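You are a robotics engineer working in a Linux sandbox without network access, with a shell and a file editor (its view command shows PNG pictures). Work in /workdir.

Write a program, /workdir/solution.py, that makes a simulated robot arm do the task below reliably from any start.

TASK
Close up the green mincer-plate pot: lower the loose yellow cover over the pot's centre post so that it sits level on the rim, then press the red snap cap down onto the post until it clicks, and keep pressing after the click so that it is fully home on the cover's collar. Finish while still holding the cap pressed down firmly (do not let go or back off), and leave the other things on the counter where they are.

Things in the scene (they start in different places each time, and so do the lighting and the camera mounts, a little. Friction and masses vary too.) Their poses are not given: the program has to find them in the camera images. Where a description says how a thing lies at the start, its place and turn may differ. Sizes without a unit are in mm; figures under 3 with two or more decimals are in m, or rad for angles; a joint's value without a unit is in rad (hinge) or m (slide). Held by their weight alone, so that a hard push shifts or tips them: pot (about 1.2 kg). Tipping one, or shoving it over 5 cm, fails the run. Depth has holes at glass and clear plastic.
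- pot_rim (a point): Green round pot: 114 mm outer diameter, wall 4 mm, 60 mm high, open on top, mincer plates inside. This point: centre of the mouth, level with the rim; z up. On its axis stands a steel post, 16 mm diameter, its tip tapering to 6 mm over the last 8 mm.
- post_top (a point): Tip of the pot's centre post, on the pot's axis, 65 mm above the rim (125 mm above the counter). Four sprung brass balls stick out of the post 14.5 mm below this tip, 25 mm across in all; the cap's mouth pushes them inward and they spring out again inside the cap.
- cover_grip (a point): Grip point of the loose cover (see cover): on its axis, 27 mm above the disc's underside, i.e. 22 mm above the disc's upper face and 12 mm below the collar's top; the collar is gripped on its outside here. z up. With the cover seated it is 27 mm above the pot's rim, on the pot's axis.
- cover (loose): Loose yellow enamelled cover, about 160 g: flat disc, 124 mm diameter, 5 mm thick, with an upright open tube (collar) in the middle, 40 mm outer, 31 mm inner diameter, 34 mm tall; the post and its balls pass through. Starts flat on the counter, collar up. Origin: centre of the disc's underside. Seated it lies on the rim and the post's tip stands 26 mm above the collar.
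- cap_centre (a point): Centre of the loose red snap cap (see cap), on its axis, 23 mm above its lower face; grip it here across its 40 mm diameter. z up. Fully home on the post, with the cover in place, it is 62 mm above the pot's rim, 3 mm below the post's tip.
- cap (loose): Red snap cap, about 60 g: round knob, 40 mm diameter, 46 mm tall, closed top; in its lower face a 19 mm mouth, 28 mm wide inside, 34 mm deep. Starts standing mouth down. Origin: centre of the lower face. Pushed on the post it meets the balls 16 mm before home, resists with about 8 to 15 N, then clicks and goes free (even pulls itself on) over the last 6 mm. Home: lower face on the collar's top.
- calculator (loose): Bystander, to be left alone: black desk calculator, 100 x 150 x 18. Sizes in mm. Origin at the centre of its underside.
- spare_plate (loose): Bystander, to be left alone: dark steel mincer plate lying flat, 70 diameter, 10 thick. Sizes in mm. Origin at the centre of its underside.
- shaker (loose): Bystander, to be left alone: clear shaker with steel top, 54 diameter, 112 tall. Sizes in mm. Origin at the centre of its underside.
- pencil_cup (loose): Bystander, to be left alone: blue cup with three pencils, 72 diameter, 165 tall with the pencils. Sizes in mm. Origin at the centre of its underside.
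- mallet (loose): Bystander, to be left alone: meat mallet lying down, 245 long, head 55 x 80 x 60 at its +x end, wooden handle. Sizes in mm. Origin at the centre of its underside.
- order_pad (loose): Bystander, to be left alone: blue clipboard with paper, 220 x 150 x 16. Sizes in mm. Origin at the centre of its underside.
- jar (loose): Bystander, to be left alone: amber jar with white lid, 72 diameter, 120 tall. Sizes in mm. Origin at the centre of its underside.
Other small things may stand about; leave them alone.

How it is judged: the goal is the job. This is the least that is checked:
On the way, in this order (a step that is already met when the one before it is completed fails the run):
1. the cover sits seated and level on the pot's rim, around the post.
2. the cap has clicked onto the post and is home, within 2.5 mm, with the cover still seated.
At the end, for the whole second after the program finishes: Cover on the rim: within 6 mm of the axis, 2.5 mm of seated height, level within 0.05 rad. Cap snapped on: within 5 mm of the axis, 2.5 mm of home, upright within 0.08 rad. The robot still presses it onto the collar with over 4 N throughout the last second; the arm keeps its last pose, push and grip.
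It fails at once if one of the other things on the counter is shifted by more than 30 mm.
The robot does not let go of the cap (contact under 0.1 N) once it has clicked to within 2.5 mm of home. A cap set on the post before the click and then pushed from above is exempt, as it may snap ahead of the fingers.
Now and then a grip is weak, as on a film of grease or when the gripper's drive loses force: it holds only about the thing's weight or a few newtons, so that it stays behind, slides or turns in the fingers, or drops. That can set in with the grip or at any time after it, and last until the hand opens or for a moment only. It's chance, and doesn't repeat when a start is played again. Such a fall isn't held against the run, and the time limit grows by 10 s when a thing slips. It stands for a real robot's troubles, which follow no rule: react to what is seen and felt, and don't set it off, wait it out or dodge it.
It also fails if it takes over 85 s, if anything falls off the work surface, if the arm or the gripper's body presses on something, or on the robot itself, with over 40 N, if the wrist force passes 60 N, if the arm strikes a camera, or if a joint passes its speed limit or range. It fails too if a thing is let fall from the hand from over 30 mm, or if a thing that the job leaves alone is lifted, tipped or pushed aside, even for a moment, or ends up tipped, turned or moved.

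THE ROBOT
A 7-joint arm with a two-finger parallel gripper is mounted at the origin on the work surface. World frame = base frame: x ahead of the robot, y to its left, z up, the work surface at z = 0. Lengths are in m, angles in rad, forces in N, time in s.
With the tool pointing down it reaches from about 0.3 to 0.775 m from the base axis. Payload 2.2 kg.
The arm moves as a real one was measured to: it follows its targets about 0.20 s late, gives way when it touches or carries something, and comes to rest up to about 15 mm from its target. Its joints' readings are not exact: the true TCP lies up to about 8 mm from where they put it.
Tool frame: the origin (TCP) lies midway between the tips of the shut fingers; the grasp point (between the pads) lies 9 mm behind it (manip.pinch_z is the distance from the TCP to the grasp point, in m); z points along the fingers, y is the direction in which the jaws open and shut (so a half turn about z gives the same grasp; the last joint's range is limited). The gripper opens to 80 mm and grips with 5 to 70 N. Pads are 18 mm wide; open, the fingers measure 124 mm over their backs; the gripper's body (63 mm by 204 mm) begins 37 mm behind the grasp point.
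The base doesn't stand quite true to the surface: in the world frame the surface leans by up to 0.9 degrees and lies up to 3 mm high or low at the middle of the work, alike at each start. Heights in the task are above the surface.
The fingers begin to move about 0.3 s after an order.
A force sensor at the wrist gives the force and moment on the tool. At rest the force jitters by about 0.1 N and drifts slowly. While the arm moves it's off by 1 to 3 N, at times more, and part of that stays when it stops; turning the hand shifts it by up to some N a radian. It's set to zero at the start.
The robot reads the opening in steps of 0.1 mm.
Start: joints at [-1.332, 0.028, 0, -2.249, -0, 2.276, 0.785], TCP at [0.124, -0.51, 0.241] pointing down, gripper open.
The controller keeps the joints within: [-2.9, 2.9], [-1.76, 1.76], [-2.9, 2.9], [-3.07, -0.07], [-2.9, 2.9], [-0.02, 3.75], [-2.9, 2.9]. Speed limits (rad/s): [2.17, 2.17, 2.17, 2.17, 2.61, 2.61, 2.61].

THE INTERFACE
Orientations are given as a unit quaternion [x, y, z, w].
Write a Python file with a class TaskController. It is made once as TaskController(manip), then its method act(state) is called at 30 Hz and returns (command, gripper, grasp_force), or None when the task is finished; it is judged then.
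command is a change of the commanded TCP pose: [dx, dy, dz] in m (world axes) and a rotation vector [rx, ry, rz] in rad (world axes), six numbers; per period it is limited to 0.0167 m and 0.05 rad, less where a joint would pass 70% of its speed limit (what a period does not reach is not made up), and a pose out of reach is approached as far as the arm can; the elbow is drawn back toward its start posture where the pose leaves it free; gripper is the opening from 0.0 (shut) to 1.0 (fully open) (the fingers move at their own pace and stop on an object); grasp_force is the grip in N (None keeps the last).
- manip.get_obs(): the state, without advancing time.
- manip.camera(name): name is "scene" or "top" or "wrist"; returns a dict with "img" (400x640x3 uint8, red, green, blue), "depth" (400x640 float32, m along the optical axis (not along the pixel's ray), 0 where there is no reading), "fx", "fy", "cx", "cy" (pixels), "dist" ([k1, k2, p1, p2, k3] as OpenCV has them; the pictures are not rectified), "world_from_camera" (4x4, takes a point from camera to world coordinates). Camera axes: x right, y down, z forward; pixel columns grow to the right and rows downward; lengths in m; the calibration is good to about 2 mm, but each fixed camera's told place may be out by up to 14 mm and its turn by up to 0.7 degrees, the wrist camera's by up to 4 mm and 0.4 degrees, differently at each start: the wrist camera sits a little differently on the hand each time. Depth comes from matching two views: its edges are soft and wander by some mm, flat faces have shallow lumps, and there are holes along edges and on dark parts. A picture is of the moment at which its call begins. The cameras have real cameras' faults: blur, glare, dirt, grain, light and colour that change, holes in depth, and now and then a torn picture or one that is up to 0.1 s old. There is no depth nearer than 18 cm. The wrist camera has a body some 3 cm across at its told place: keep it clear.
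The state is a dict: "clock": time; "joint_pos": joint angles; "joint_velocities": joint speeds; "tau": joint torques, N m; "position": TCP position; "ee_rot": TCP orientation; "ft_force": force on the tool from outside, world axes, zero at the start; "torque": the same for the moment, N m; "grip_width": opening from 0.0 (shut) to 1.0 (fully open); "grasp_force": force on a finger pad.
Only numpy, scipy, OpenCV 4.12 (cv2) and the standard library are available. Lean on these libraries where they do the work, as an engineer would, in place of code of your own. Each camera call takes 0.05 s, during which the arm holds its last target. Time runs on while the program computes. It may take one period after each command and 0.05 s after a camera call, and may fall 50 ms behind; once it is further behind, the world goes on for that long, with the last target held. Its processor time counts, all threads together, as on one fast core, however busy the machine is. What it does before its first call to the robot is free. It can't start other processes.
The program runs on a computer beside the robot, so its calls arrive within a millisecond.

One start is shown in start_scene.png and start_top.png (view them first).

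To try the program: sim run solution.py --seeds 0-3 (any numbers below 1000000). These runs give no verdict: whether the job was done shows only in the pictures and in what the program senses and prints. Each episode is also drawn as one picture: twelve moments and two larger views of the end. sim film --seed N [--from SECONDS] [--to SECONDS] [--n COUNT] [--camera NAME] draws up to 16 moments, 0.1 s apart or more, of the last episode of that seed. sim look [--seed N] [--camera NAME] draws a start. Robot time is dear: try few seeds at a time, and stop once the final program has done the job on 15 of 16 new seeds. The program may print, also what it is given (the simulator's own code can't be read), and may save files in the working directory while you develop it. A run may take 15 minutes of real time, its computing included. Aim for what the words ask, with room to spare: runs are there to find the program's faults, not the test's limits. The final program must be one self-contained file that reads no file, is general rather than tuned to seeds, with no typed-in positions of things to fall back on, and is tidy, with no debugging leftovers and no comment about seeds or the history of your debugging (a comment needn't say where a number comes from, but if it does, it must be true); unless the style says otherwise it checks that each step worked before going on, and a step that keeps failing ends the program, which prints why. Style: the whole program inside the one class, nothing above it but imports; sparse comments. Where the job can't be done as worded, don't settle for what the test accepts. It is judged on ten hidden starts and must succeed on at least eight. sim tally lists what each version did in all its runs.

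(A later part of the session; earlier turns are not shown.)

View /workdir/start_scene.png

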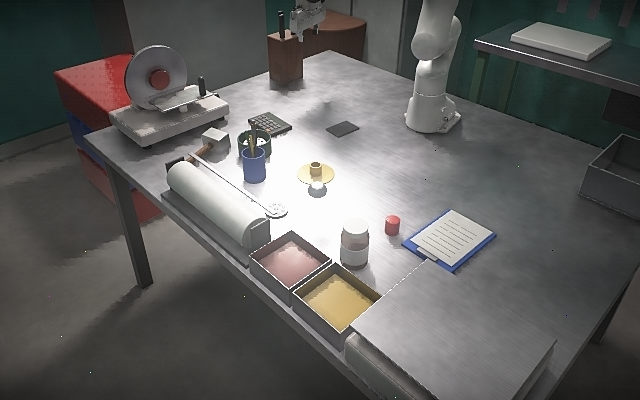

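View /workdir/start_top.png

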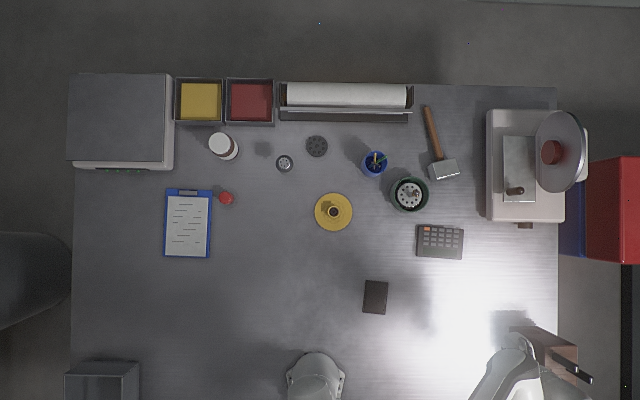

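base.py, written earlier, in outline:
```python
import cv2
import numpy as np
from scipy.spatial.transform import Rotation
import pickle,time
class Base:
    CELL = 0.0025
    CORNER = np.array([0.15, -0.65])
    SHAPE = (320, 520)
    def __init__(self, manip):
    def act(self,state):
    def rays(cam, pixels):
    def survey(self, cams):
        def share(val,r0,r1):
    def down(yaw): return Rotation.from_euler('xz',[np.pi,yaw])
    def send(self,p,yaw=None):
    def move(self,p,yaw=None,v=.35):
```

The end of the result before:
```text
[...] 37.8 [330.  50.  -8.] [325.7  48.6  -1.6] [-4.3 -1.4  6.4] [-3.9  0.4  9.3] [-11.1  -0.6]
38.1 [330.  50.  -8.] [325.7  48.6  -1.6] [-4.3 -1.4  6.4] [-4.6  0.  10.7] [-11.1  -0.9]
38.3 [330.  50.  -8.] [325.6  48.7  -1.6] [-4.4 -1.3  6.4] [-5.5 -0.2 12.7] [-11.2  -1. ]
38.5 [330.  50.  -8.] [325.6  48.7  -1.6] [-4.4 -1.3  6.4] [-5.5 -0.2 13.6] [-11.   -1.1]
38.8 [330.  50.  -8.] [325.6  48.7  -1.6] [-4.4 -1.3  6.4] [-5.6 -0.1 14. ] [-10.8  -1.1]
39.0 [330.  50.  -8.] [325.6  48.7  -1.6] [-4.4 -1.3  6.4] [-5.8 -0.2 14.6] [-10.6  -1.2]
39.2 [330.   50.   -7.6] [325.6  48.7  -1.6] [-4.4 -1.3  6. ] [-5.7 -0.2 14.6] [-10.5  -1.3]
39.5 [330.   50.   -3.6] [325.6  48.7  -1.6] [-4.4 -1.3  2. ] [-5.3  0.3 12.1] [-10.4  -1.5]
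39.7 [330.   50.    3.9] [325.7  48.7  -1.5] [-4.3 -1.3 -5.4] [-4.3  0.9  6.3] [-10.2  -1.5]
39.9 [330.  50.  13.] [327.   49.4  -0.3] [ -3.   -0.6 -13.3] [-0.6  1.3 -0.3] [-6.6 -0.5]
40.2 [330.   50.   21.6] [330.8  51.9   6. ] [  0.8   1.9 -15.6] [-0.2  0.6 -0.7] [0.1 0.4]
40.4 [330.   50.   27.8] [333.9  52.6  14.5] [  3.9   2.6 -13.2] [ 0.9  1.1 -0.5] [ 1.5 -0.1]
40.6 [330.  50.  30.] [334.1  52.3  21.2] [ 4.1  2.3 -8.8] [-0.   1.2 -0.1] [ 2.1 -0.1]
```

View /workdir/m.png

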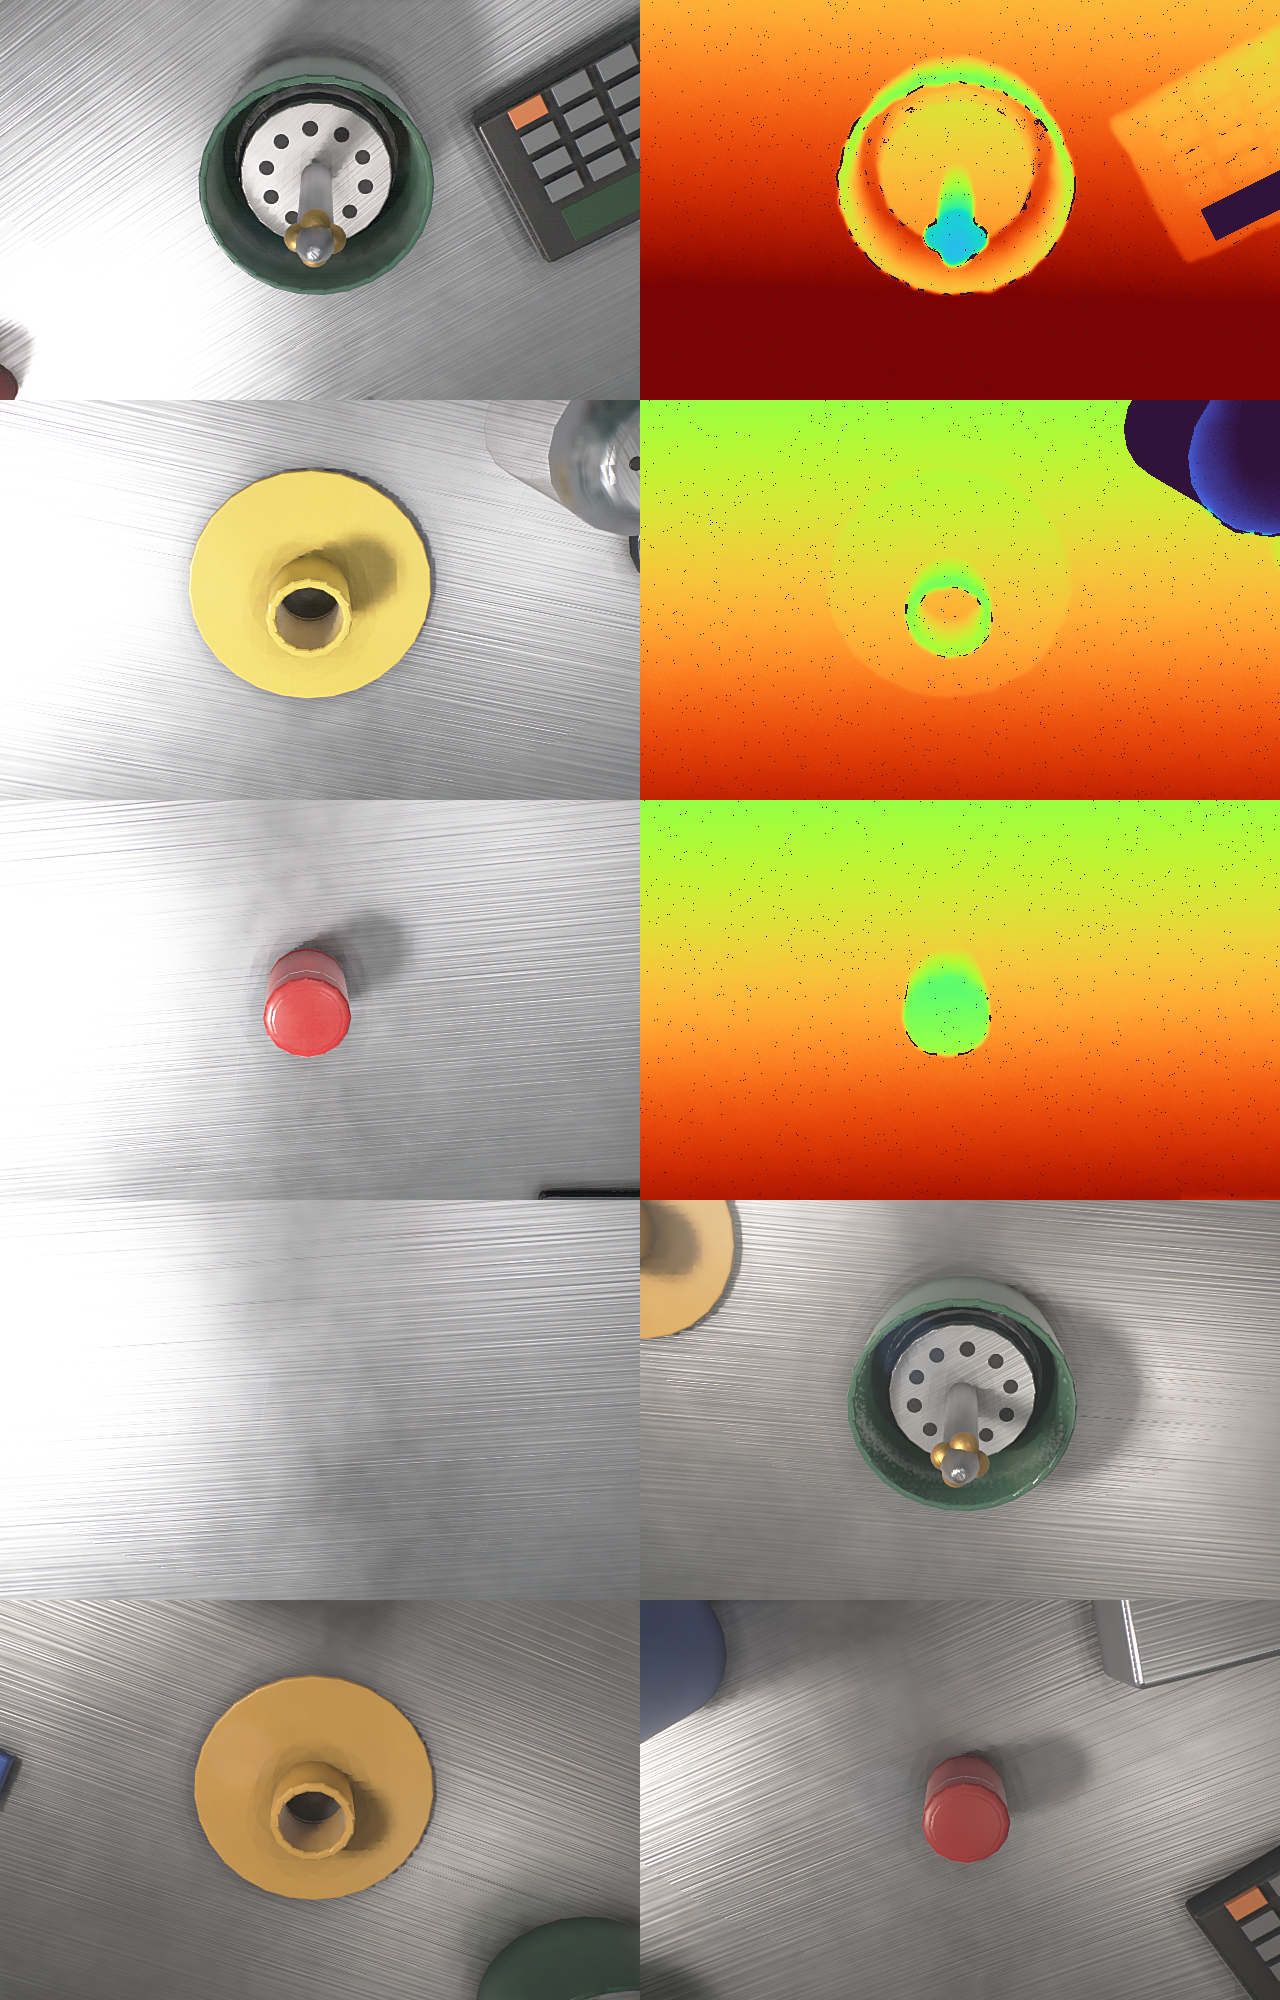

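```bash
cd /workdir; cat > t3.py <<'E'
from base import *
from scipy.optimize import least_squares
np.set_printoptions(precision=1,suppress=True,linewidth=200)
def circ(p):
    c=p.mean(0);r=least_squares(lambda x:np.hypot(*(p-x[:2]).T)-x[2],np.r_[c,.05],loss='cauchy',f_scale=.001);return r.x*1e3
for s in (0,2):
  L,S=pickle.load(open(f'd/e{s}.pkl','rb'))
  for (n,g),st,c in S[:-1]:
    v,u=np.nonzero(c['depth']>0);o=c['world_from_camera'][:3,3]
    p=Base.rays(c,np.c_[u,v])*c['depth'][v,u,None]+o
    A=np.c_[p[:,:2]-g,np.ones(len(p))];h=p[:,2]-np.median(p[p[:,2]<.03,2])
    for b in(.01,.004,.002,.002):
        f=abs(h)<b;k=np.linalg.lstsq(A[f],p[f,2],rcond=None)[0];h=p[:,2]-A@k
    near=np.hypot(*A[:,:2].T)<.08
    print(n,g*1e3,'plane',k*1e3,'sd %.2f'%(h[f].std()*1e3),end=' ')
    if n=='pot':
        t=near&(h>.118);print('rim',circ(p[near&(abs(h-.056)<.005)&(np.hypot(*A[:,:2].T)>.03),:2]),'tip',p[t].mean(0)*1e3,np.percentile(h[t],95).round(4),'balls',p[near&(h>.105)].mean(0)*1e3)
    if n=='cap':
        t=near&(h>.042);print(p[t].mean(0)*1e3,np.median(h[t]).round(4), np.array(cv2.minEnclosingCircle(p[t,:2].astype('f4')*1e3)[0]))
    if n=='cover':
        I=c['img'].astype(float);m=((I[...,:2].min(2)-I[...,2])>20).astype('u1')
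        C=max(cv2.findContours(m,0,1)[0],key=cv2.contourArea)[:,0];r=Base.rays(c,C)
        t=(k[2]+.005+k[:2]@(o[:2]-g)-o[2])/(r[:,2]-r[:,:2]@k[:2]);q=o+r*t[:,None]
        print(circ(q[:,:2]),'collar',circ(p[near&(h>.033)&(h<.05),:2]),np.percentile(h[near&(h>.033)&(h<.05)],90))
  print(np.array([l['ft_force'][2] for l in L if l['cmd'][2]<0]))
E
python3 t3.py
```

```text
pot [ 463.8 -306.2] plane [ 20.8 -17.3   6.8] sd 0.72 rim [ 464.  -308.3   53.8] tip [ 463.1 -307.9  128.1] 0.1244 balls [ 464.5 -308.8  123.4]
pot [ 463.8 -306.2] plane [ 12.3 -20.4   7.1] sd 0.71 rim [ 465.6 -311.    53.8] tip [ 465.1 -309.4  128.6] 0.1246 balls [ 466.1 -308.4  123.6]
pot [ 463.8 -306.2] plane [ 24.6 -25.9   6.7] sd 0.72 rim [ 466.3 -307.3   53.8] tip [ 464.6 -306.1  128.2] 0.1248 balls [ 464.1 -307.9  123.5]
pot [ 463.8 -306.2] plane [ 25.1 -25.    6.6] sd 0.68 rim [ 466.1 -306.    53.8] tip [ 464.  -305.5  127.9] 0.1246 balls [ 463.4 -307.1  122.9]
cover [658.8 161.2] plane [25.  -2.   5.5] sd 0.68 [654.4 155.8  61. ] collar [654.9 156.2  17.2] 0.03906531234336081
cap [461.3 -28.8] plane [23.5 -6.6  4.4] sd 0.68 [459.4 -32.7  49.7] 0.0455 [457.8 -32.9]
[-0.   0.2 -0.2 -0.   0.4  0.1  0.   0.3  0.6  0.7  0.4  0.3  0.4  0.5  0.6  0.9  0.6 23.8  7.5  8.2  8.1  8.   8.1  8.2  8.3  8.4  8.3  8.4  8.3  8.4  8.4  8.3  8.4  8.4  8.3  8.4  8.3  8.2  8.3
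  8.3  8.4  8.3  8.4  8.3  8.3  8.2  8.3  8.3  8.4  8.2  8.2  8.3  8.3  8.4  8.4  8.3  8.3  8.3  8.3  8.3  8.4  8.4  8.4  8.3  8.5  8.3  8.3  8.3  8.4  8.2  8.3  8.3  8.2  8.4  8.3]
pot [528.8  51.3] plane [ 26.8 -14.5  -0.2] sd 0.72 rim [518.2  44.8  54.6] tip [517.3  45.9 121.6] 0.1258 balls [518.8  45.6 117.2]
pot [528.8  51.3] plane [ 28.7 -11.5   0.1] sd 0.72 rim [523.4  42.5  54.5] tip [521.7  44.3 122.1] 0.1258 balls [522.1  45.4 117.7]
pot [528.8  51.3] plane [ 24.1 -13.2  -0.2] sd 0.72 rim [520.2  49.6  54.5] tip [519.   49.7 121.7] 0.1259 balls [519.4  48.5 117.2]
pot [528.8  51.3] plane [ 24.2 -12.3   0.1] sd 0.68 rim [519.7  50.4  54.5] tip [518.7  50.2 121.8] 0.1259 balls [519.   48.8 117.3]
cover [593.8 243.8] plane [28.8 -7.3 -0.2] sd 0.69 [585.7 236.3  61.6] collar [585.9 236.7  17.5] 0.03943594454020453
cap [ 586.2 -243.8] plane [ 20.3 -23.7   2.8] sd 0.69 [ 576.3 -249.6   48.6] 0.0461 [ 574.7 -249.4]
[ 0.2  0.1 -0.2 -0.3 -0.4  0.1  0.2  0.3  0.3  0.1  0.2 -0.2  0.1  0.4  0.3  0.4  0.7 21.   8.6  8.7  8.9  9.2  9.3  9.4  9.8  9.7  9.9 10.3 10.4 10.7 10.8 11.1 11.4 11.6 12.3 12.5 12.7 13.3 13.3
 13.4 13.4 13.3 13.5 13.6 13.6 13.8 13.9 13.8 14.  14.  14.  14.  14.  14.3 14.4 14.5 14.5 14.6 14.5 14.4 14.4 14.4 14.4 14.4 14.6 14.2 14.2 13.9 13.7 13.3 12.8 12.1 11.7 10.9 10. ]
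```

```bash
cd /workdir; cat > solution.py <<'E'
from collections import deque
from types import SimpleNamespace

import cv2
import numpy as np
from scipy.optimize import least_squares
from scipy.spatial.transform import Rotation


class TaskController:
    """Seats the cover on the pot, snaps the cap onto the post and holds it down.

    The job is a generator that yields one command per period. The top camera gives rough
    places and the obstacles. The wrist camera measures both the post and the part in the
    hand, so that its mounting error cancels when one is put on the other.
    """

    class Failure(Exception):
        pass

    DT = 1 / 30
    LAG = 7  # periods by which the arm trails its target
    UP = np.array([0.0, 0.0, 1.0])

    RIM, CAP_HOME, POST_TIP = 0.060, 0.099, 0.125  # heights above the counter
    DISC, CAP_HEIGHT, GRIP_DIAMETER = 0.005, 0.046, 0.040
    RADIUS = {"cover": 0.062, "cap": 0.020}
    # TCP above the part's underside; the cover is held high so that the post clears the palm.
    GRIP_HEIGHT = {"cover": 0.023, "cap": 0.015}
    GRIP_FORCE = {"cover": 45.0, "cap": 65.0}
    OPEN = 0.8
    TRAVEL = 0.215
    PRESS = 20.0

    # Fingers, body, camera and wrist in the tool frame: x from, x to, half width, set-back.
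    HAND = ((-0.012, 0.012, 0.055, 0.0), (-0.032, 0.032, 0.102, 0.046),
            (0.0, 0.097, 0.022, 0.073), (-0.05, 0.05, 0.05, 0.105))
    CELL, CORNER, GRID = 0.0025, np.array([0.15, -0.60]), (280, 480)

    def __init__(self, manip):
        self.manip = manip
        self.opening, self.grip_force = self.OPEN, 40.0
        self.pixel_rays = {}
        self.steps = self.job()

    def act(self, state):
        self.state = state
        self.pos = np.array(state["position"])
        self.rot = Rotation.from_quat(state["ee_rot"])
        self.force = np.array(state["ft_force"])
        try:
            return next(self.steps, None)
        except self.Failure as reason:
            print(f"Giving up: {reason}")
            return None

    def say(self, text):
        print(f"{self.state['clock']:5.1f} s  {text}")

    # ---- the job ----

    def job(self):
        self.ref_pos, self.ref_rot = self.pos, self.rot
        self.trail = deque([(self.pos, self.rot)] * self.LAG, self.LAG)
        self.park = (self.pos, self.rot)
        self.survey()
        yield from self.fit_cover()
        yield from self.fit_cap()

    def fit_cover(self):
        cover = yield from self.inspect_pot()
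        for _ in range(5):
            if cover is None:
                held = (yield from self.fetch("cover")) and (yield from self.carry("cover"))
            else:
                held = yield from self.pick("cover", cover.base, self.pot.rot, 0.008)
            if held:
                yield from self.lower_cover()
            cover = yield from self.inspect_pot()
            if cover is not None and cover.seated:
                self.say("the cover is seated")
                return
            self.say("the cover is not seated")
        raise self.Failure("the cover could not be seated")

    def lower_cover(self):
        pot = self.pot
        yield from self.move(self.on_post(min(self.part_height(), self.POST_TIP + 0.008)), pot.rot, 0.08)
        yield from self.settle(0.0015)
        self.tare = self.force
        blocked = yield from self.push(pot.normal, self.on_post(self.RIM + 0.012), 0.045, 6.0)
        if not blocked:
            yield from self.push(pot.normal, self.on_post(self.RIM - 0.005), 0.014, 4.0)
        if self.holding() and self.part_height() > self.RIM + 0.015:
            self.say("the cover caught on the post")
            yield from self.put_back()
        else:
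            yield from self.release()

    def fit_cap(self):
        for _ in range(5):
            if (yield from self.fetch("cap")) and (yield from self.carry("cap")):
                if (yield from self.press_cap()):
                    self.say(f"the cap is home, held down with {self.load(self.pot.normal):.0f} N")
                    return
                self.say("the cap did not go on")
                yield from self.put_back()
                cover = yield from self.inspect_pot()
                if cover is None or not cover.seated:
                    yield from self.fit_cover()
        raise self.Failure("the cap could not be put on the post")

    def press_cap(self):
        pot = self.pot
        yield from self.move(self.on_post(self.POST_TIP + 0.004), pot.rot, 0.05)
        yield from self.settle(0.001)
        self.tare = self.force
        if (yield from self.push(pot.normal, self.on_post(self.POST_TIP - 0.005), 0.012, 8.0)):
            return False
        yield from self.push(pot.normal, self.on_post(self.CAP_HOME - 0.02), 0.010, self.PRESS)
        for _ in range(45):
            yield self.step(self.ref_pos - pot.normal * np.clip(0.0004 * (self.PRESS - self.load(pot.normal)), -0.008, 0.008) * self.DT, servo=False)
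        self.see_held("cap")
        return True

    def inspect_pot(self):
        """Measures the post. Returns the cover if it lies around the post, else None."""
        for _ in range(3):
            spot = self.spots["pot"]
            rot = self.best_turn("pot", np.r_[spot, self.RIM + self.GRIP_HEIGHT["cover"]])
            yield from self.travel(np.r_[spot, self.TRAVEL + 0.005], rot)
            view = yield from self.look(spot)
            base = self.find_post(view, spot)
            if base is not None:
                self.spots["pot"] = base[:2]
                self.pot = SimpleNamespace(base=base, normal=view.normal, rot=self.aligned(rot, view.normal))
                return self.cover_on_pot(view)
            yield from self.survey_again()
        raise self.Failure("the pot's post could not be found")

    def fetch(self, name):
        """Finds a part on the counter and lifts it a little."""
        for _ in range(5):
            spot = self.spots[name]
            rot = self.best_turn(name, np.r_[spot, self.GRIP_HEIGHT[name]])
            yield from self.travel(np.r_[spot, self.TRAVEL], rot)
            part = self.find_part(name, (yield from self.look(spot)), spot)
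            if part is None:
                yield from self.survey_again()
                continue
            self.spots[name] = spot = part.base[:2]
            rot = self.aligned(rot, part.normal)
            yield from self.move(part.base + part.normal * 0.19, rot)
            yield from self.move(part.base + part.normal * 0.13, rot, 0.15)
            for _ in range(3):
                part = self.find_part(name, (yield from self.look(spot)), spot)
                if part is None:
                    break
                if (yield from self.pick(name, part.base, self.aligned(rot, part.normal), 0.02)):
                    return True
                yield from self.move(part.base + part.normal * 0.13, rot, 0.15)
        raise self.Failure(f"the {name} could not be picked up")

    def pick(self, name, base, rot, lift):
        axis = -rot.apply(self.UP)
        target = base + axis * self.GRIP_HEIGHT[name]
        self.opening = self.OPEN
        yield from self.move(target + axis * 0.015, rot, 0.15)
        yield from self.move(target, rot, 0.04)
        yield from self.settle(0.0015)
        if (yield from self.grip(name, base)):
            self.origin = (target, rot)
            yield from self.move(target + axis * lift, rot, 0.06)
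            yield from self.wait(0.3)
            if self.see_held(name) < 0.003:
                return True
            self.tare = self.force
            yield from self.push(axis, target, 0.02, 4.0)
        self.say(f"the grip on the {name} did not hold")
        yield from self.release()
        return False

    def grip(self, name, base):
        self.opening, self.grip_force = 0.0, self.GRIP_FORCE[name]
        yield from self.wait(0.5)
        widths = deque(maxlen=5)
        for _ in range(45):
            widths.append(self.state["grip_width"])
            if len(widths) == 5 and np.ptp(widths) < 0.003 and widths[-1] < self.OPEN - 0.05:
                break
            yield self.step(servo=False)
        self.in_hand = self.rot.inv().apply(base - self.pos)
        self.gripped = None
        return self.see_held(name) < np.inf

    def release(self):
        self.opening = self.OPEN
        for _ in range(45):
            if self.state["grip_width"] > self.OPEN - 0.08:
                break
            yield self.step(servo=False)

    def carry(self, name):
        yield from self.travel(self.on_post(self.TRAVEL - 0.025), self.pot.rot)
        yield from self.move(self.on_post(self.POST_TIP + 0.025), self.pot.rot, 0.15)
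        if self.see_held(name) < np.inf:
            return True
        self.say(f"the {name} slipped on the way")
        yield from self.put_back()
        return False

    def put_back(self):
        if self.holding():
            target, rot = self.origin
            yield from self.travel(np.r_[target[:2], self.TRAVEL], rot)
            yield from self.move(target + 0.035 * self.UP, rot, 0.15)
            yield from self.settle(0.003)
            self.tare = self.force
            yield from self.push(self.UP, target - 0.01 * self.UP, 0.02, 4.0)
        yield from self.release()

    def holding(self):
        return abs(self.state["grip_width"] * 0.08 - self.GRIP_DIAMETER) < 0.005

    def on_post(self, height):
        """TCP position that puts the held part's underside on the pot's axis at this height."""
        return self.pot.base + self.pot.normal * height - self.pot.rot.apply(self.in_hand)

    def part_height(self):
        return (self.pos + self.rot.apply(self.in_hand) - self.pot.base) @ self.pot.normal

    # ---- motion ----

    def step(self, pos=None, rot=None, servo=True, free_axis=None):
        """One command. The servo term works off the error that joint friction leaves."""
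        pos = self.ref_pos if pos is None else pos
        rot = self.ref_rot if rot is None else rot
        shift, turn = pos - self.ref_pos, (rot * self.ref_rot.inv()).as_rotvec()
        due_pos, due_rot = self.trail[0]
        if servo:
            error = due_pos - self.pos
            under_way = pos - due_pos
            if free_axis is None and np.linalg.norm(under_way) > 0.012:
                free_axis = under_way / np.linalg.norm(under_way)
            if free_axis is not None:
                error = error - free_axis * (error @ free_axis)
            pace = np.linalg.norm(under_way) / 0.03 + (rot * due_rot.inv()).magnitude() / 0.05
            gain = 2.5 * self.DT / (1 + pace ** 2)
            shift = shift + gain * np.clip(error, -0.008, 0.008)
            turn = turn + gain * np.clip((due_rot * self.rot.inv()).as_rotvec(), -0.03, 0.03)
        self.ref_pos, self.ref_rot = pos, rot
        self.trail.append((pos, rot))
        return np.r_[shift, turn], self.opening, self.grip_force

    def wait(self, seconds, servo=True):
        for _ in range(round(seconds / self.DT)):
            yield self.step(servo=servo)

    def settle(self, tolerance):
        yield from self.wait(0.2)
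        for _ in range(40):
            if np.linalg.norm(self.ref_pos - self.pos) < tolerance:
                break
            yield self.step()

    def move(self, pos, rot, speed=0.4):
        start = self.ref_pos
        yaws = np.array([self.yaw(self.ref_rot, start), self.yaw(rot, pos)])
        leans = np.array([(r * self.down(y).inv()).as_rotvec() for r, y in zip((self.ref_rot, rot), yaws)])
        swing = np.arctan2(pos[1], pos[0]) - np.arctan2(start[1], start[0])
        turn = max(np.ptp(yaws), 0.85 * abs(yaws[1] - yaws[0] - swing), 1.6 * np.linalg.norm(leans[1] - leans[0]))
        distance = np.linalg.norm(pos - start)
        seconds = np.pi / 2 * max(distance / speed, turn / 1.3, 1.2 * np.sqrt(distance), 0.15)
        for phase in np.linspace(0, np.pi, int(seconds / self.DT) + 2)[1:]:
            s = (1 - np.cos(phase)) / 2
            mix = np.array([1 - s, s])
            yield self.step(start + s * (pos - start), Rotation.from_rotvec(mix @ leans) * self.down(mix @ yaws))

    def travel(self, pos, rot):
        if self.ref_pos[2] < self.TRAVEL - 0.015:
            yield from self.move(np.r_[self.ref_pos[:2], self.TRAVEL], self.ref_rot, 0.22)
        yield from self.move(pos, rot)

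    def load(self, axis):
        return (self.force - self.tare) @ axis

    def advance(self, axis, speed):
        """One step down the axis, giving way to sideways force."""
        side = self.force - self.tare - axis * self.load(axis)
        size = np.linalg.norm(side)
        give = side / max(size, 1e-6) * np.clip(0.001 * (size - 2.0 - 0.1 * abs(self.load(axis))), 0, 0.005)
        return self.step(self.ref_pos + (give - axis * speed) * self.DT, free_axis=axis)

    def push(self, axis, end, speed, limit):
        """Goes down the axis as far as `end`. Returns whether a force over `limit` stopped it."""
        over = 0
        while (self.pos - end) @ axis > 0 and (self.ref_pos - end) @ axis > -0.03:
            over = over + 1 if self.load(axis) > limit else 0
            if over == 2:
                return True
            yield self.advance(axis, speed)
        return False

    @staticmethod
    def down(yaw):
        return Rotation.from_euler("xz", [np.pi, yaw])

    def yaw(self, rot, pos):
        """The hand's heading, unwrapped about the middle of the last joint's range."""
        x = self.aligned(rot, self.UP).apply([1, 0, 0])
        middle = np.arctan2(pos[1], pos[0]) + np.pi / 4
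        return middle + (np.arctan2(x[1], x[0]) - middle + np.pi) % (2 * np.pi) - np.pi

    def aligned(self, rot, normal):
        return Rotation.align_vectors([-normal], [rot.apply(self.UP)])[0] * rot

    def clearance(self, points, pos, rot):
        """Least gap between the points and the hand as it comes in along its own axis."""
        x, y, z = rot.inv().apply(points - pos).T
        gap = 0.03
        for x0, x1, half, back in self.HAND:
            dx, dy = np.maximum(x0 - x, x - x1), abs(y) - half
            beside = np.hypot(dx.clip(0), dy.clip(0)) + np.maximum(dx, dy).clip(max=0)
            gap = np.maximum(beside, z + back).min(initial=gap)
        return gap

    def best_turn(self, name, pos):
        """The downward hand orientation with room around a thing, for the least turning."""
        pos = np.r_[self.mapped[name], pos[2]]
        distance = np.linalg.norm(self.obstacles[:, :2] - pos[:2], axis=1)
        points = self.obstacles[(distance > (0.032 if name == "cap" else 0.06)) & (distance < 0.15)]
        bearing = np.arctan2(pos[1], pos[0])
        yaws = bearing + np.arange(-1.7, 3.2, 0.07)
        gaps = np.array([self.clearance(points, pos, self.down(y)) for y in yaws])
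        best = np.argmax(gaps - 0.003 * abs(yaws - bearing))
        self.gap = gaps[best], yaws[best] - bearing
        return self.down(yaws[best])

    # ---- vision ----

    def capture(self, name, frames=3):
        """A picture with a world ray and point per pixel; the median of three drops torn frames."""
        shots = [self.manip.camera(name) for _ in range(frames)]
        cam = shots[-1]
        if name not in self.pixel_rays:
            rows, cols = cam["depth"].shape
            matrix = np.array([[cam["fx"], 0, cam["cx"]], [0, cam["fy"], cam["cy"]], [0, 0, 1]])
            pixels = np.dstack(np.meshgrid(np.arange(cols), np.arange(rows))).astype("f4")
            flat = cv2.undistortPoints(pixels.reshape(-1, 1, 2), matrix, np.asarray(cam["dist"], float))
            self.pixel_rays[name] = np.dstack([flat.reshape(rows, cols, 2), np.ones((rows, cols), "f4")])

        def median(key):
            a, b, c = (shots[i % frames][key] for i in range(3))
            return np.maximum(np.minimum(a, b), np.minimum(np.maximum(a, b), c))

        pose = np.asarray(cam["world_from_camera"], "f4")
        rays, depth = cv2.transform(self.pixel_rays[name], pose[:3, :3]), median("depth")
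        r, g, b = cv2.split(cv2.GaussianBlur(median("img"), (3, 3), 0).astype("f4"))
        level = np.maximum(np.maximum(r, g), b) + 10
        colour = {"cover": (np.minimum(r, 1.2 * g) - b) / level * (g - b > 0.35 * (r - b)),
                  "cap": (r - np.maximum(g, b)) / level * (g - b < 0.3 * (r - b)),
                  "pot": (g - np.maximum(r, b)) / level}
        return SimpleNamespace(eye=pose[:3, 3], rays=rays, valid=depth > 0, colour=colour,
                               points=rays * depth[..., None] + pose[:3, 3])

    @staticmethod
    def fit_plane(points, level, bands):
        """Fits z = ax + by + c to the points within ever narrower bands, starting at z = level."""
        design = np.c_[points[:, :2], np.ones(len(points))]
        plane = np.array([0, 0, level])
        for band in bands:
            near = abs(points[:, 2] - design @ plane) < band
            if near.sum() > 20:
                plane = np.linalg.lstsq(design[near], points[near, 2], rcond=None)[0]
        normal = np.r_[-plane[:2], 1]
        return normal / np.linalg.norm(normal), plane[2] / np.linalg.norm(normal)

    def add_heights(self, view, points, bands):
        counts, edges = np.histogram(points[:, 2], 14, (-0.035, 0.035))
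        view.normal, view.level = self.fit_plane(points, edges[counts.argmax()] + 0.0025, bands)
        view.height = np.where(view.valid, view.points @ view.normal - view.level, -1)

    def survey(self):
        """Finds the three things and the obstacles from above, by colour, height and size."""
        view = self.capture("top")
        cells = np.floor((view.points[..., :2] - self.CORNER) / self.CELL).astype(int)
        keep = view.valid & np.all((cells >= 0) & (cells < self.GRID), axis=2)
        self.add_heights(view, view.points[keep][::7], (0.02, 0.01, 0.005, 0.004))
        index = np.ravel_multi_index(cells[keep].T, self.GRID)

        def share(values, inner, outer):
            n = int(outer / self.CELL) + 1
            radius = np.hypot(*np.mgrid[-n:n + 1, -n:n + 1]) * self.CELL
            ring = ((radius >= inner) & (radius <= outer)).astype("f4")
            grids = (np.bincount(index, w, np.prod(self.GRID)).reshape(self.GRID) for w in (values, None))
            total, count = (cv2.filter2D(grid.astype("f4"), -1, ring) for grid in grids)
            return total / np.maximum(count, 0.2 * ring.sum())

        h = view.height[keep]
        yellow = np.clip((view.colour["cover"][keep] - 0.05) / 0.15, 0, 1)
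        red = np.clip((view.colour["cap"][keep] - 0.05) / 0.2, 0, 1)
        green = np.clip(view.colour["pot"][keep] / 0.08, 0, 1)
        scores = {
            "cover": share(yellow * (1 + 0.3 * (h < 0.02)), 0.025, 0.06) - share(yellow, 0.066, 0.08),
            "cap": (0.7 * share(red, 0, 0.018) - share(red, 0.028, 0.04)
                    + 0.7 * share(abs(h - 0.044) < 0.014, 0, 0.016) * share(h < 0.022, 0.028, 0.04)),
            "pot": (share((h > 0.02) & (h < 0.075), 0.02, 0.056) * share(h < 0.025, 0.066, 0.076)
                    + 0.5 * share(h > 0.08, 0, 0.01) * share(h < 0.075, 0.025, 0.05)
                    + 0.5 * share(green, 0.048, 0.06))}
        self.scores = scores
        self.mapped = {name: self.CORNER + self.CELL * (np.array(np.unravel_index(score.argmax(), self.GRID)) + 0.5)
                       for name, score in scores.items()}
        self.spots = dict(self.mapped)
        self.obstacles = np.c_[view.points[keep][:, :2], h][h > 0.012]

    def survey_again(self):
        yield from self.travel(*self.park)
        yield from self.wait(0.3)
        self.survey()

    def look(self, spot):
        yield from self.wait(0.35)
        for _ in range(20):
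            before = self.pos
            yield from self.wait(0.067, servo=False)
            if np.linalg.norm(self.pos - before) < 0.0002:
                break
        view = self.capture("wrist")
        self.add_heights(view, view.points[::5, ::5][view.valid[::5, ::5]], (0.008, 0.004, 0.002, 0.002))
        return view

    @staticmethod
    def blob(mask):
        count, labels, stats, _ = cv2.connectedComponentsWithStats(mask.astype("u1"))
        return labels == 1 + stats[1:, cv2.CC_STAT_AREA].argmax() if count > 1 else mask

    def outline(self, view, name, region):
        """Rays along the edge of the part's patch of colour, and the patch."""
        colour = view.colour[name]
        core = self.blob((colour > 0.12) & region)
        if core.sum() < 500:
            return None, None
        patch = self.blob((colour > np.clip(0.4 * np.median(colour[core]), 0.07, 0.2)) & region)
        contours = cv2.findContours(patch.astype("u1"), cv2.RETR_EXTERNAL, cv2.CHAIN_APPROX_NONE)[0]
        u, v = max(contours, key=len)[:, 0].T
        inside = (u > 1) & (v > 1) & (u < patch.shape[1] - 2) & (v < patch.shape[0] - 2)
        return (view.rays[v[inside], u[inside]], patch) if inside.sum() > 60 else (None, None)

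    @staticmethod
    def fit_circle(xy, centre, radius):
        """Returns centre, radius and the share of the points that lie on the circle."""
        def misfit(c):
            return np.hypot(*(xy - c[:2]).T) - c[2]

        fit = least_squares(misfit, np.r_[centre, radius], loss="cauchy", f_scale=0.0007, max_nfev=40)
        return fit.x[:2], fit.x[2], np.mean(abs(fit.fun) < 0.0012)

    def find_post(self, view, spot):
        """The point where the post's axis meets the counter."""
        near = np.linalg.norm(view.points[..., :2] - spot, axis=2) < 0.045
        head = self.blob(near & (abs(view.height - self.POST_TIP + 0.005) < 0.015))
        if head.sum() < 300:
            return None
        top = np.percentile(view.height[head], 98)
        tip = view.points[head & (view.height > top - 0.007)].mean(axis=0, dtype=float)
        if abs(top - self.POST_TIP) > 0.006:
            return None
        return tip - view.normal * (tip @ view.normal - view.level)

    def find_part(self, name, view, spot):
        return self.find_cover(view, spot) if name == "cover" else self.find_cap(view, spot)

    def find_cover(self, view, spot):
        near = np.linalg.norm(view.points[..., :2] - spot, axis=2) < 0.1
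        rays, patch = self.outline(view, "cover", near | ~view.valid)
        if rays is None or (patch & view.valid).sum() < 3000:
            return None
        points = view.points[patch & view.valid][::10]
        normal, level = self.fit_plane(points, np.median(points[:, 2]), (0.06, 0.012, 0.006, 0.003, 0.002))
        if abs(np.median(view.height[patch]) - self.DISC) < 0.002 and normal @ view.normal > np.cos(0.03):
            normal, level = view.normal, view.level + self.DISC
        flat = Rotation.align_vectors([self.UP], [normal])[0]
        edge = flat.apply(view.eye + rays * ((level - view.eye @ normal) / (rays @ normal))[:, None])
        centre, radius, good = self.fit_circle(edge[:, :2], flat.apply(points.mean(axis=0))[:2], self.RADIUS["cover"])
        if good < 0.4 or abs(radius - self.RADIUS["cover"]) > 0.004:
            return None
        return SimpleNamespace(base=flat.inv().apply(np.r_[centre, level - self.DISC]), normal=normal)

    def cover_on_pot(self, view):
        pot = self.pot
        cover = self.find_cover(view, pot.base[:2])
        if cover is None:
            return None
        height = (cover.base - pot.base) @ pot.normal
        offset = np.linalg.norm(cover.base - pot.base - height * pot.normal)
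        cover.seated = offset < 0.004 and abs(height - self.RIM) < 0.0025 and cover.normal @ pot.normal > np.cos(0.035)
        cover.dbg = np.array([offset, height, np.arccos(cover.normal @ pot.normal)])
        return cover if offset < 0.015 else None

    def find_cap(self, view, spot):
        near = np.linalg.norm(view.points[..., :2] - spot, axis=2) < 0.07
        patch = self.blob(near & (view.colour["cap"] > 0.1) & (view.height > 0.01))
        if patch.sum() < 1000:
            return None
        top = np.percentile(view.height[patch], 80)
        face = view.points[patch & (abs(view.height - top) < 0.004)]
        face = face - np.outer(face @ view.normal - view.level, view.normal)
        hull = cv2.moments(cv2.convexHull((face[:, :2] * 1000).astype("f4")))
        if abs(np.sqrt(hull["m00"] / np.pi) / 1000 - self.RADIUS["cap"]) > 0.003:
            return None
        xy = np.array([hull["m10"], hull["m01"]]) / hull["m00"] / 1000
        base = np.r_[xy, (view.level - xy @ view.normal[:2]) / view.normal[2]]
        return SimpleNamespace(base=base, normal=view.normal, dbg=np.array([top,np.sqrt(hull["m00"] / np.pi) / 1000]))

    def see_held(self, name):
        """Updates where the part is in the hand. Returns how far it has slid, inf if it is lost."""
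        if not self.holding():
            return np.inf
        for _ in range(3):
            view = self.capture("wrist", 1)
            rays, _ = self.outline(view, name, True)
            if rays is None:
                continue
            rays, eye = self.rot.inv().apply(rays), self.rot.inv().apply(view.eye - self.pos)
            lip = self.UP * (self.DISC if name == "cover" else 0)
            offset = self.in_hand - lip - eye
            centre, radius, good = self.fit_circle(rays[:, :2] / rays[:, 2:] * offset[2], offset[:2], self.RADIUS[name])
            self.dbg = np.r_[radius, good/10]
            if good < 0.4 or abs(radius / self.RADIUS[name] - 1) > 0.25:
                continue
            if self.gripped is None:
                self.gripped = (eye + lip + np.r_[centre, offset[2]], radius)
            self.in_hand = eye + lip + np.r_[centre, offset[2]] * self.gripped[1] / radius
            return np.linalg.norm(self.in_hand - self.gripped[0])
        return np.inf
E
cat > tail.py <<'E'

import pickle,time,inspect,traceback
np.set_printoptions(precision=1,suppress=True,linewidth=200)
_T=TaskController
class _M:
    def __init__(s,m,c): s.m=m;s.c=c;s.pinch_z=m.pinch_z;s.shots=[]
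    def get_obs(s): return s.m.get_obs()
    def camera(s,n):
        st=s.m.get_obs();c=s.m.camera(n);s.shots.append((n,st,c));return c
def _f(x):
    if isinstance(x,SimpleNamespace): return {k:_f(v) for k,v in vars(x).items()}
    if isinstance(x,np.ndarray): return str(x*1e3)
    if isinstance(x,float): return '%.1f'%(x*1e3)
    return '' if isinstance(x,Rotation) else str(x)
class TaskController(_T):
    def __init__(s,m):
        s.log=[];super().__init__(_M(m,s))
    def act(s,st):
        try: r=super().act(st)
        except Exception: traceback.print_exc();print(traceback.format_exc());r=None
        s.log.append(dict(st,ref=s.ref_pos,rerr=(s.rot*s.ref_rot.inv()).as_rotvec()))
        if r is None:
            f='d/r_%d.pkl'%(time.time_ns()//1000%10**9);print(f);pickle.dump((s.log,s.manip.shots),open(f,'wb'))
        return r
def _w(n,extra):
    f=getattr(_T,n)
    if inspect.isgeneratorfunction(f):
        def g(s,*a,**k):
            r=yield from f(s,*a,**k);s.say(f'   .{n} {_f(r)} {extra(s)}');return r
    else:
        def g(s,*a,**k):
            r=f(s,*a,**k);s.say(f'   .{n} {_f(r)} {extra(s)}');return r
    setattr(TaskController,n,g)
for n in('find_post','find_part','cover_on_pot'):_w(n,lambda s:'')
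_w('best_turn',lambda s:'%.3f %.2f'%getattr(s,'gap',(0,0)))
_w('see_held',lambda s:f"{_f(s.in_hand)} {_f(getattr(s,'dbg',''))} w {s.state['grip_width']*80:.1f} g {s.state['grasp_force']:.0f} h {_f(s.part_height())}")
_w('settle',lambda s:f"{_f(s.pos-s.ref_pos)} {_f((s.rot*s.ref_rot.inv()).as_rotvec())}")
_w('push',lambda s:f"h {_f(s.part_height())} F {s.force-s.tare}")
E
cat > go.sh <<'E'
cat solution.py tail.py $2 > dev.py; sim run dev.py --seeds $1 > out.txt
awk '/^seed .*:/ && !/drawn/{s=$2; sub(":","",s)} /d\/r_/{system("mv "$1" d/r"s".pkl")}' out.txt
E
sh go.sh 0,2,6; cat out.txt
```

```text
seed 0: stopped at 85.00 s: out of time (85.0 s, 0.17 s of it while the program computed)
  peaks (forces smoothed over 0.04 s; joint_speed as a share of its limit): {'wrist_N': 7.1, 'joint_speed': 0.28}
  printed:
      0.0 s     .best_turn  0.030 -0.02
      2.6 s     .find_post [ 465.8 -309.     6.9] 
      2.6 s     .cover_on_pot None 
      2.6 s     .best_turn  0.030 -0.16
      5.8 s     .find_part {'base': '[654.2 156.6   5.6]', 'normal': '[-25.5   1.6 999.7]'} 
      7.5 s     .find_part {'base': '[652.8 157.    5.3]', 'normal': '[-25.7   1.  999.7]'} 
      9.4 s     .settle None [0.2 0.2 0.5] [ 0.4  0.4 -0. ]
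     10.1 s     .see_held 0.0 [-1.8  1.3 22.2] [ 60. 100.] w 39.0 g 45 h 2.4
     11.0 s     .see_held 0.1 [-1.8  1.3 22.3] [ 59.9 100. ] w 39.0 g 45 h 17.0
     14.7 s     .see_held 0.2 [-1.8  1.4 22.3] [60.  79.5] w 39.0 g 45 h 176.0
     15.5 s     .settle None [-0.2 -0.2  1.4] [1.7 0.1 0.5]
     17.1 s     .push False h 70.9 F [ 0.2 -0.9  0.5]
     17.9 s     .push True h 59.3 F [-1.   0.5  4.4]
     18.4 s     .best_turn  0.030 -0.02
     20.4 s     .find_post [ 465.6 -308.8    7. ] 
     20.4 s     .cover_on_pot {'base': '[ 464.5 -308.5   66.8]', 'normal': '[-20.4  17.  999.6]', 'seated': 'True', 'dbg': '[ 0.7 59.7  0.5]'} 
     20.4 s  the cover is seated
     20.4 s     .best_turn  0.030 -0.02
     22.3 s     .find_part {'base': '[457.9 -32.4   4.8]', 'normal': '[-23.7   7.1 999.7]', 'dbg': '[46.  18.8]'} 
     24.1 s     .find_part {'base': '[456.9 -31.5   4.2]', 'normal': '[-23.8   5.7 999.7]', 'dbg': '[45.9 19.3]'} 
     26.1 s     .settle None [ 0.5 -0.1  0.3] [-1.2  0.8  0.6]
     26.9 s     .see_held inf [-0.7 -0.1 14.2] [19.5 37.9] w 39.0 g 65 h 2.0
     26.9 s  the grip on the cap did not hold
     29.5 s     .find_part {'base': '[456.7 -33.1   4.2]', 'normal': '[-23.6   5.2 999.7]', 'dbg': '[45.9 19.3]'} 
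     31.5 s     .settle None [ 0.7 -0.2 -0.5] [ 3.6  1.  -3.3]
     32.2 s     .see_held inf [-1.4 -0.6 13.2] [19.6 33.9] w 38.8 g 65 h 2.0
     32.2 s  the grip on the cap did not hold
     34.8 s     .find_part {'base': '[456.8 -35.4   4.2]', 'normal': '[-23.6   5.5 999.7]', 'dbg': '[45.9 19.3]'} 
     36.8 s     .settle None [ 0.7  0.4 -0.4] [-1.8  1.4 -1. ]
     37.6 s     .see_held inf [-1.4 -0.7 13.2] [19.6 33.1] w 38.8 g 65 h 2.0
     37.6 s  the grip on the cap did not hold
     39.5 s     .best_turn  0.030 -0.02
     41.2 s     .find_part {'base': '[457.8 -38.7   4.9]', 'normal': '[-23.4   7.5 999.7]', 'dbg': '[46.  18.7]'} 
     42.9 s     .find_part {'base': '[456.7 -37.7   4.2]', 'normal': '[-23.7   5.7 999.7]', 'dbg': '[45.9 19.3]'} 
     44.9 s     .settle None [ 0.7 -0.4  0.1] [0.2 0.9 1.1]
     45.6 s     .see_held inf [-1.  -0.3 13.8] [19.7 36. ] w 38.8 g 65 h 1.9
     45.6 s  the grip on the cap did not hold
     48.2 s     .find_part {'base': '[456.5 -39.7   4.2]', 'normal': '[-23.6   5.7 999.7]', 'dbg': '[45.9 19.3]'} 
     51.6 s     .settle None [ 1.5 -0.1 -1.8] [ 0.2  0.3 -2.4]
     52.3 s     .see_held 0.0 [12.7  2.  13.2] [17.1 73. ] w 38.8 g 65 h 1.9
     53.3 s     .see_held 15.6 [ 7.   1.3 -1.3] [19.8 95.6] w 38.8 g 65 h 38.3
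     55.1 s     .push False h 18.1 F [-0.8  0.6 -1. ]
     55.1 s  the grip on the cap did not hold
     57.6 s     .find_part {'base': '[456.4 -41.2   4.2]', 'normal': '[-23.5   5.7 999.7]', 'dbg': '[45.9 19.4]'} 
     59.6 s     .settle None [ 0.7  0.6 -0.4] [0.2 1.3 0. ]
     60.3 s     .see_held 0.0 [12.6  2.1 13.2] [17.1 70.4] w 38.8 g 65 h 1.9
     61.2 s     .see_held 15.2 [ 6.8  1.3 -0.9] [19.7 94.2] w 38.8 g 65 h 33.5
     62.9 s     .push False h 17.7 F [-0.2  0.3  0.6]
     62.9 s  the grip on the cap did not hold
     64.8 s     .best_turn  0.030 -0.02
     66.5 s     .find_part {'base': '[457.5 -44.3   4.9]', 'normal': '[-23.3   7.7 999.7]', 'dbg': '[46.  18.7]'} 
     68.2 s     .find_part {'base': '[456.6 -43.2   4.2]', 'normal': '[-23.5   6.  999.7]', 'dbg': '[45.9 19.2]'} 
     70.2 s     .settle None [ 0.7 -0.4  0.1] [0.1 0.9 0.9]
     70.9 s     .see_held inf [-1.  -0.3 13.8] [19.8 32.5] w 38.8 g 65 h 1.9
     70.9 s  the grip on the cap did not hold
     73.6 s     .find_part {'base': '[456.4 -45.1   4.2]', 'normal': '[-23.4   5.9 999.7]', 'dbg': '[45.9 19.3]'} 
     75.6 s     .settle None [ 0.8  1.1 -0.4] [ 0.1  1.3 -0.1]
     76.3 s     .see_held 0.0 [13.   2.2 13.2] [16.9 70.3] w 38.7 g 66 h 1.9
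     77.3 s     .see_held 15.2 [ 7.3  1.4 -0.8] [19.5 62.5] w 38.7 g 66 h 33.3
     79.0 s     .push False h 17.5 F [ 0.1  0.1 -0.2]
     79.0 s  the grip on the cap did not hold
     81.6 s     .find_part {'base': '[456.3 -46.8   4.3]', 'normal': '[-23.4   5.9 999.7]', 'dbg': '[45.9 19.4]'} 
     83.6 s     .settle None [ 0.7  0.1 -0.4] [-0.1  1.3  0.4]
     84.3 s     .see_held 0.0 [13.4  2.2 13.2] [16.8 70.8] w 38.7 g 65 h 1.9
seed 2: ran (46.88 s, 0.17 s of it while the program computed)
  peaks (forces smoothed over 0.04 s; joint_speed as a share of its limit): {'wrist_N': 20.34, 'joint_speed': 0.34}
  printed:
      0.0 s     .best_turn  0.030 -0.02
      3.7 s     .find_post [519.9  44.9   0. ] 
      3.7 s     .cover_on_pot None 
      3.7 s     .best_turn  0.030 -0.16
      5.9 s     .find_part {'base': '[585.3 237.2  -0.3]', 'normal': '[-27.9   7.9 999.6]'} 
      7.6 s     .find_part {'base': '[583.6 238.5   0.3]', 'normal': '[-27.4   6.  999.6]'} 
      9.5 s     .settle None [0.3 0.3 0.6] [0.5 0.5 0.1]
     10.2 s     .see_held 0.0 [-2.7  0.  22.1] [ 61.5 100. ] w 39.1 g 45 h 1.3
     11.1 s     .see_held 0.0 [-2.6  0.1 22.1] [ 61.5 100. ] w 39.1 g 45 h 15.5
     13.7 s     .see_held 0.1 [-2.7 -0.  22. ] [ 61.5 100. ] w 39.1 g 45 h 173.8
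     14.8 s     .settle None [-1.3 -0.2  0.3] [ 0.7 -2.6 -0.8]
     16.4 s     .push False h 70.7 F [ 0.2 -0.7  0.5]
     17.1 s     .push True h 60.5 F [-0.7 -0.8  4.2]
     17.6 s     .best_turn  0.030 -0.02
     19.6 s     .find_post [519.6  44.8   0.3] 
     19.6 s     .cover_on_pot {'base': '[522.1  43.5  60.8]', 'normal': '[-26.1  14.1 999.6]', 'seated': 'False', 'dbg': '[ 4.5 60.4  0.3]'} 
     19.6 s  the cover is not seated
     21.8 s     .settle None [-0.7  0.3 -0.3] [5.4 1.1 4.4]
     22.5 s     .see_held 0.0 [-0.9  0.  21.8] [ 61.4 100. ] w 39.1 g 45 h 60.4
     23.1 s     .see_held 0.1 [-1.   0.  21.8] [ 61.3 100. ] w 39.1 g 45 h 60.8
     24.4 s     .settle None [ 1.2 -0.4  0.1] [-1.2 -0.  -0.1]
     24.4 s     .push False h 60.9 F [0. 0. 0.]
     25.4 s     .push True h 60.3 F [ 0.5 -0.4  4.7]
     25.9 s     .best_turn  0.030 -0.02
     28.0 s     .find_post [520.   44.8   0.3] 
     28.0 s     .cover_on_pot {'base': '[520.2  43.2  60.7]', 'normal': '[-26.3  13.8 999.6]', 'seated': 'True', 'dbg': '[ 3.  60.4  0.3]'} 
     28.0 s  the cover is seated
     28.0 s     .best_turn  0.028 -0.02
     30.0 s     .find_part {'base': '[ 576.3 -249.9    3. ]', 'normal': '[-20.5  22.5 999.5]', 'dbg': '[46.5 19. ]'} 
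     31.6 s     .find_part {'base': '[ 575.3 -247.9    3.2]', 'normal': '[-20.5  22.5 999.5]', 'dbg': '[46.4 19.4]'} 
     33.6 s     .settle None [ 0.4 -0.4  0.2] [-0.3  0.5 -0.1]
     34.4 s     .see_held 0.0 [-5.6 -0.1 14. ] [20.5 99. ] w 39.1 g 65 h -2.5
     35.3 s     .see_held 0.6 [-5.8 -0.  14.5] [20.4 97.6] w 39.1 g 65 h 13.1
     38.2 s     .see_held 0.6 [-5.4 -0.2 13.4] [20.7 97.3] w 39.1 g 65 h 176.2
     39.4 s     .settle None [-0.3 -0.2 -0.9] [-1.2 -1.1 -0.4]
     40.8 s     .push False h 120.0 F [-3.7  1.3  3.9]
     44.0 s     .push True h 113.8 F [-3.3  0.6 20.3]
     45.5 s     .see_held 1.8 [-6.7 -0.2 15.4] [20.1 95.9] w 39.1 g 65 h 111.8
     45.5 s  the cap is home, held down with 21 N
    d/r_511281212.pkl
seed 6: ran (38.39 s, 0.23 s of it while the program computed)
  peaks (forces smoothed over 0.04 s; joint_speed as a share of its limit): {'wrist_N': 19.64, 'joint_speed': 0.27}
  printed:
      0.0 s     .best_turn  0.030 -0.02
      2.9 s     .find_post [ 536.  -287.1    7.3] 
      2.9 s     .cover_on_pot None 
      2.9 s     .best_turn  0.030 -0.37
      4.8 s     .find_part {'base': '[645.1 -99.9   7.1]', 'normal': '[-24.8  13.8 999.6]'} 
      6.4 s     .find_part {'base': '[644.3 -98.5   7.1]', 'normal': '[-24.9  11.2 999.6]'} 
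      8.3 s     .settle None [0.4 0.3 0.6] [-0.1  0.4 -6.7]
      9.1 s     .see_held 0.0 [-2.3  0.9 22.1] [ 60.7 100. ] w 38.4 g 45 h 1.3
     10.0 s     .see_held 0.1 [-2.2  0.9 22.1] [ 60.6 100. ] w 38.4 g 45 h 16.4
     12.5 s     .see_held 0.1 [-2.3  1.  22. ] [ 60.8 100. ] w 38.4 g 45 h 172.9
     13.7 s     .settle None [-1.2  0.5  0.4] [ 0.1 -3.6  2.9]
     15.3 s     .push False h 71.9 F [-0.4  0.1  0.1]
     16.1 s     .push True h 60.0 F [-1.   0.9  4.4]
     16.7 s     .best_turn  0.030 -0.02
     18.6 s     .find_post [ 536.5 -286.6    7.4] 
     18.6 s     .cover_on_pot {'base': '[ 536.6 -288.    67.6]', 'normal': '[-18.9  18.1 999.7]', 'seated': 'True', 'dbg': '[ 2.8 60.1  0.7]'} 
     18.6 s  the cover is seated
     18.6 s     .best_turn  0.003 -0.02
     21.3 s     .find_part {'base': '[668.2 141.3   6.1]', 'normal': '[-25.2   7.7 999.7]', 'dbg': '[46.3 19. ]'} 
     23.0 s     .find_part {'base': '[666.9 142.    5.9]', 'normal': '[-24.3   5.6 999.7]', 'dbg': '[46.2 19.4]'} 
     25.0 s     .settle None [0.5 0.2 0.2] [0.3 0.8 0. ]
     25.7 s     .see_held 0.0 [-5.   0.8 14.1] [20.  95.9] w 38.5 g 65 h 3.7
     26.6 s     .see_held 1.8 [-5.8  0.6 15.6] [19.7 82.4] w 38.5 g 65 h 18.6
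     30.1 s     .see_held 11.4 [-10.8  -0.5  23.8] [18.6 74.3] w 38.5 g 65 h 167.6
     31.1 s     .settle None [-0.2  0.7  0.2] [ 5.4 -4.5  4.9]
     32.1 s     .push False h 119.7 F [0.4 0.4 0.9]
     35.5 s     .push True h 113.9 F [-3.   1.8 20.3]
     37.0 s     .see_held 5.7 [-8.2  1.1 18.9] [20.9 79.8] w 38.5 g 65 h 118.9
     37.0 s  the cap is home, held down with 20 N
    d/r_508755668.pkl
seed 0 drawn, picture: /workdir/pics/film_13_0.png
seed 2 drawn, picture: /workdir/pics/film_13_2.png
seed 6 drawn, picture: /workdir/pics/film_13_6.png
3 run
```

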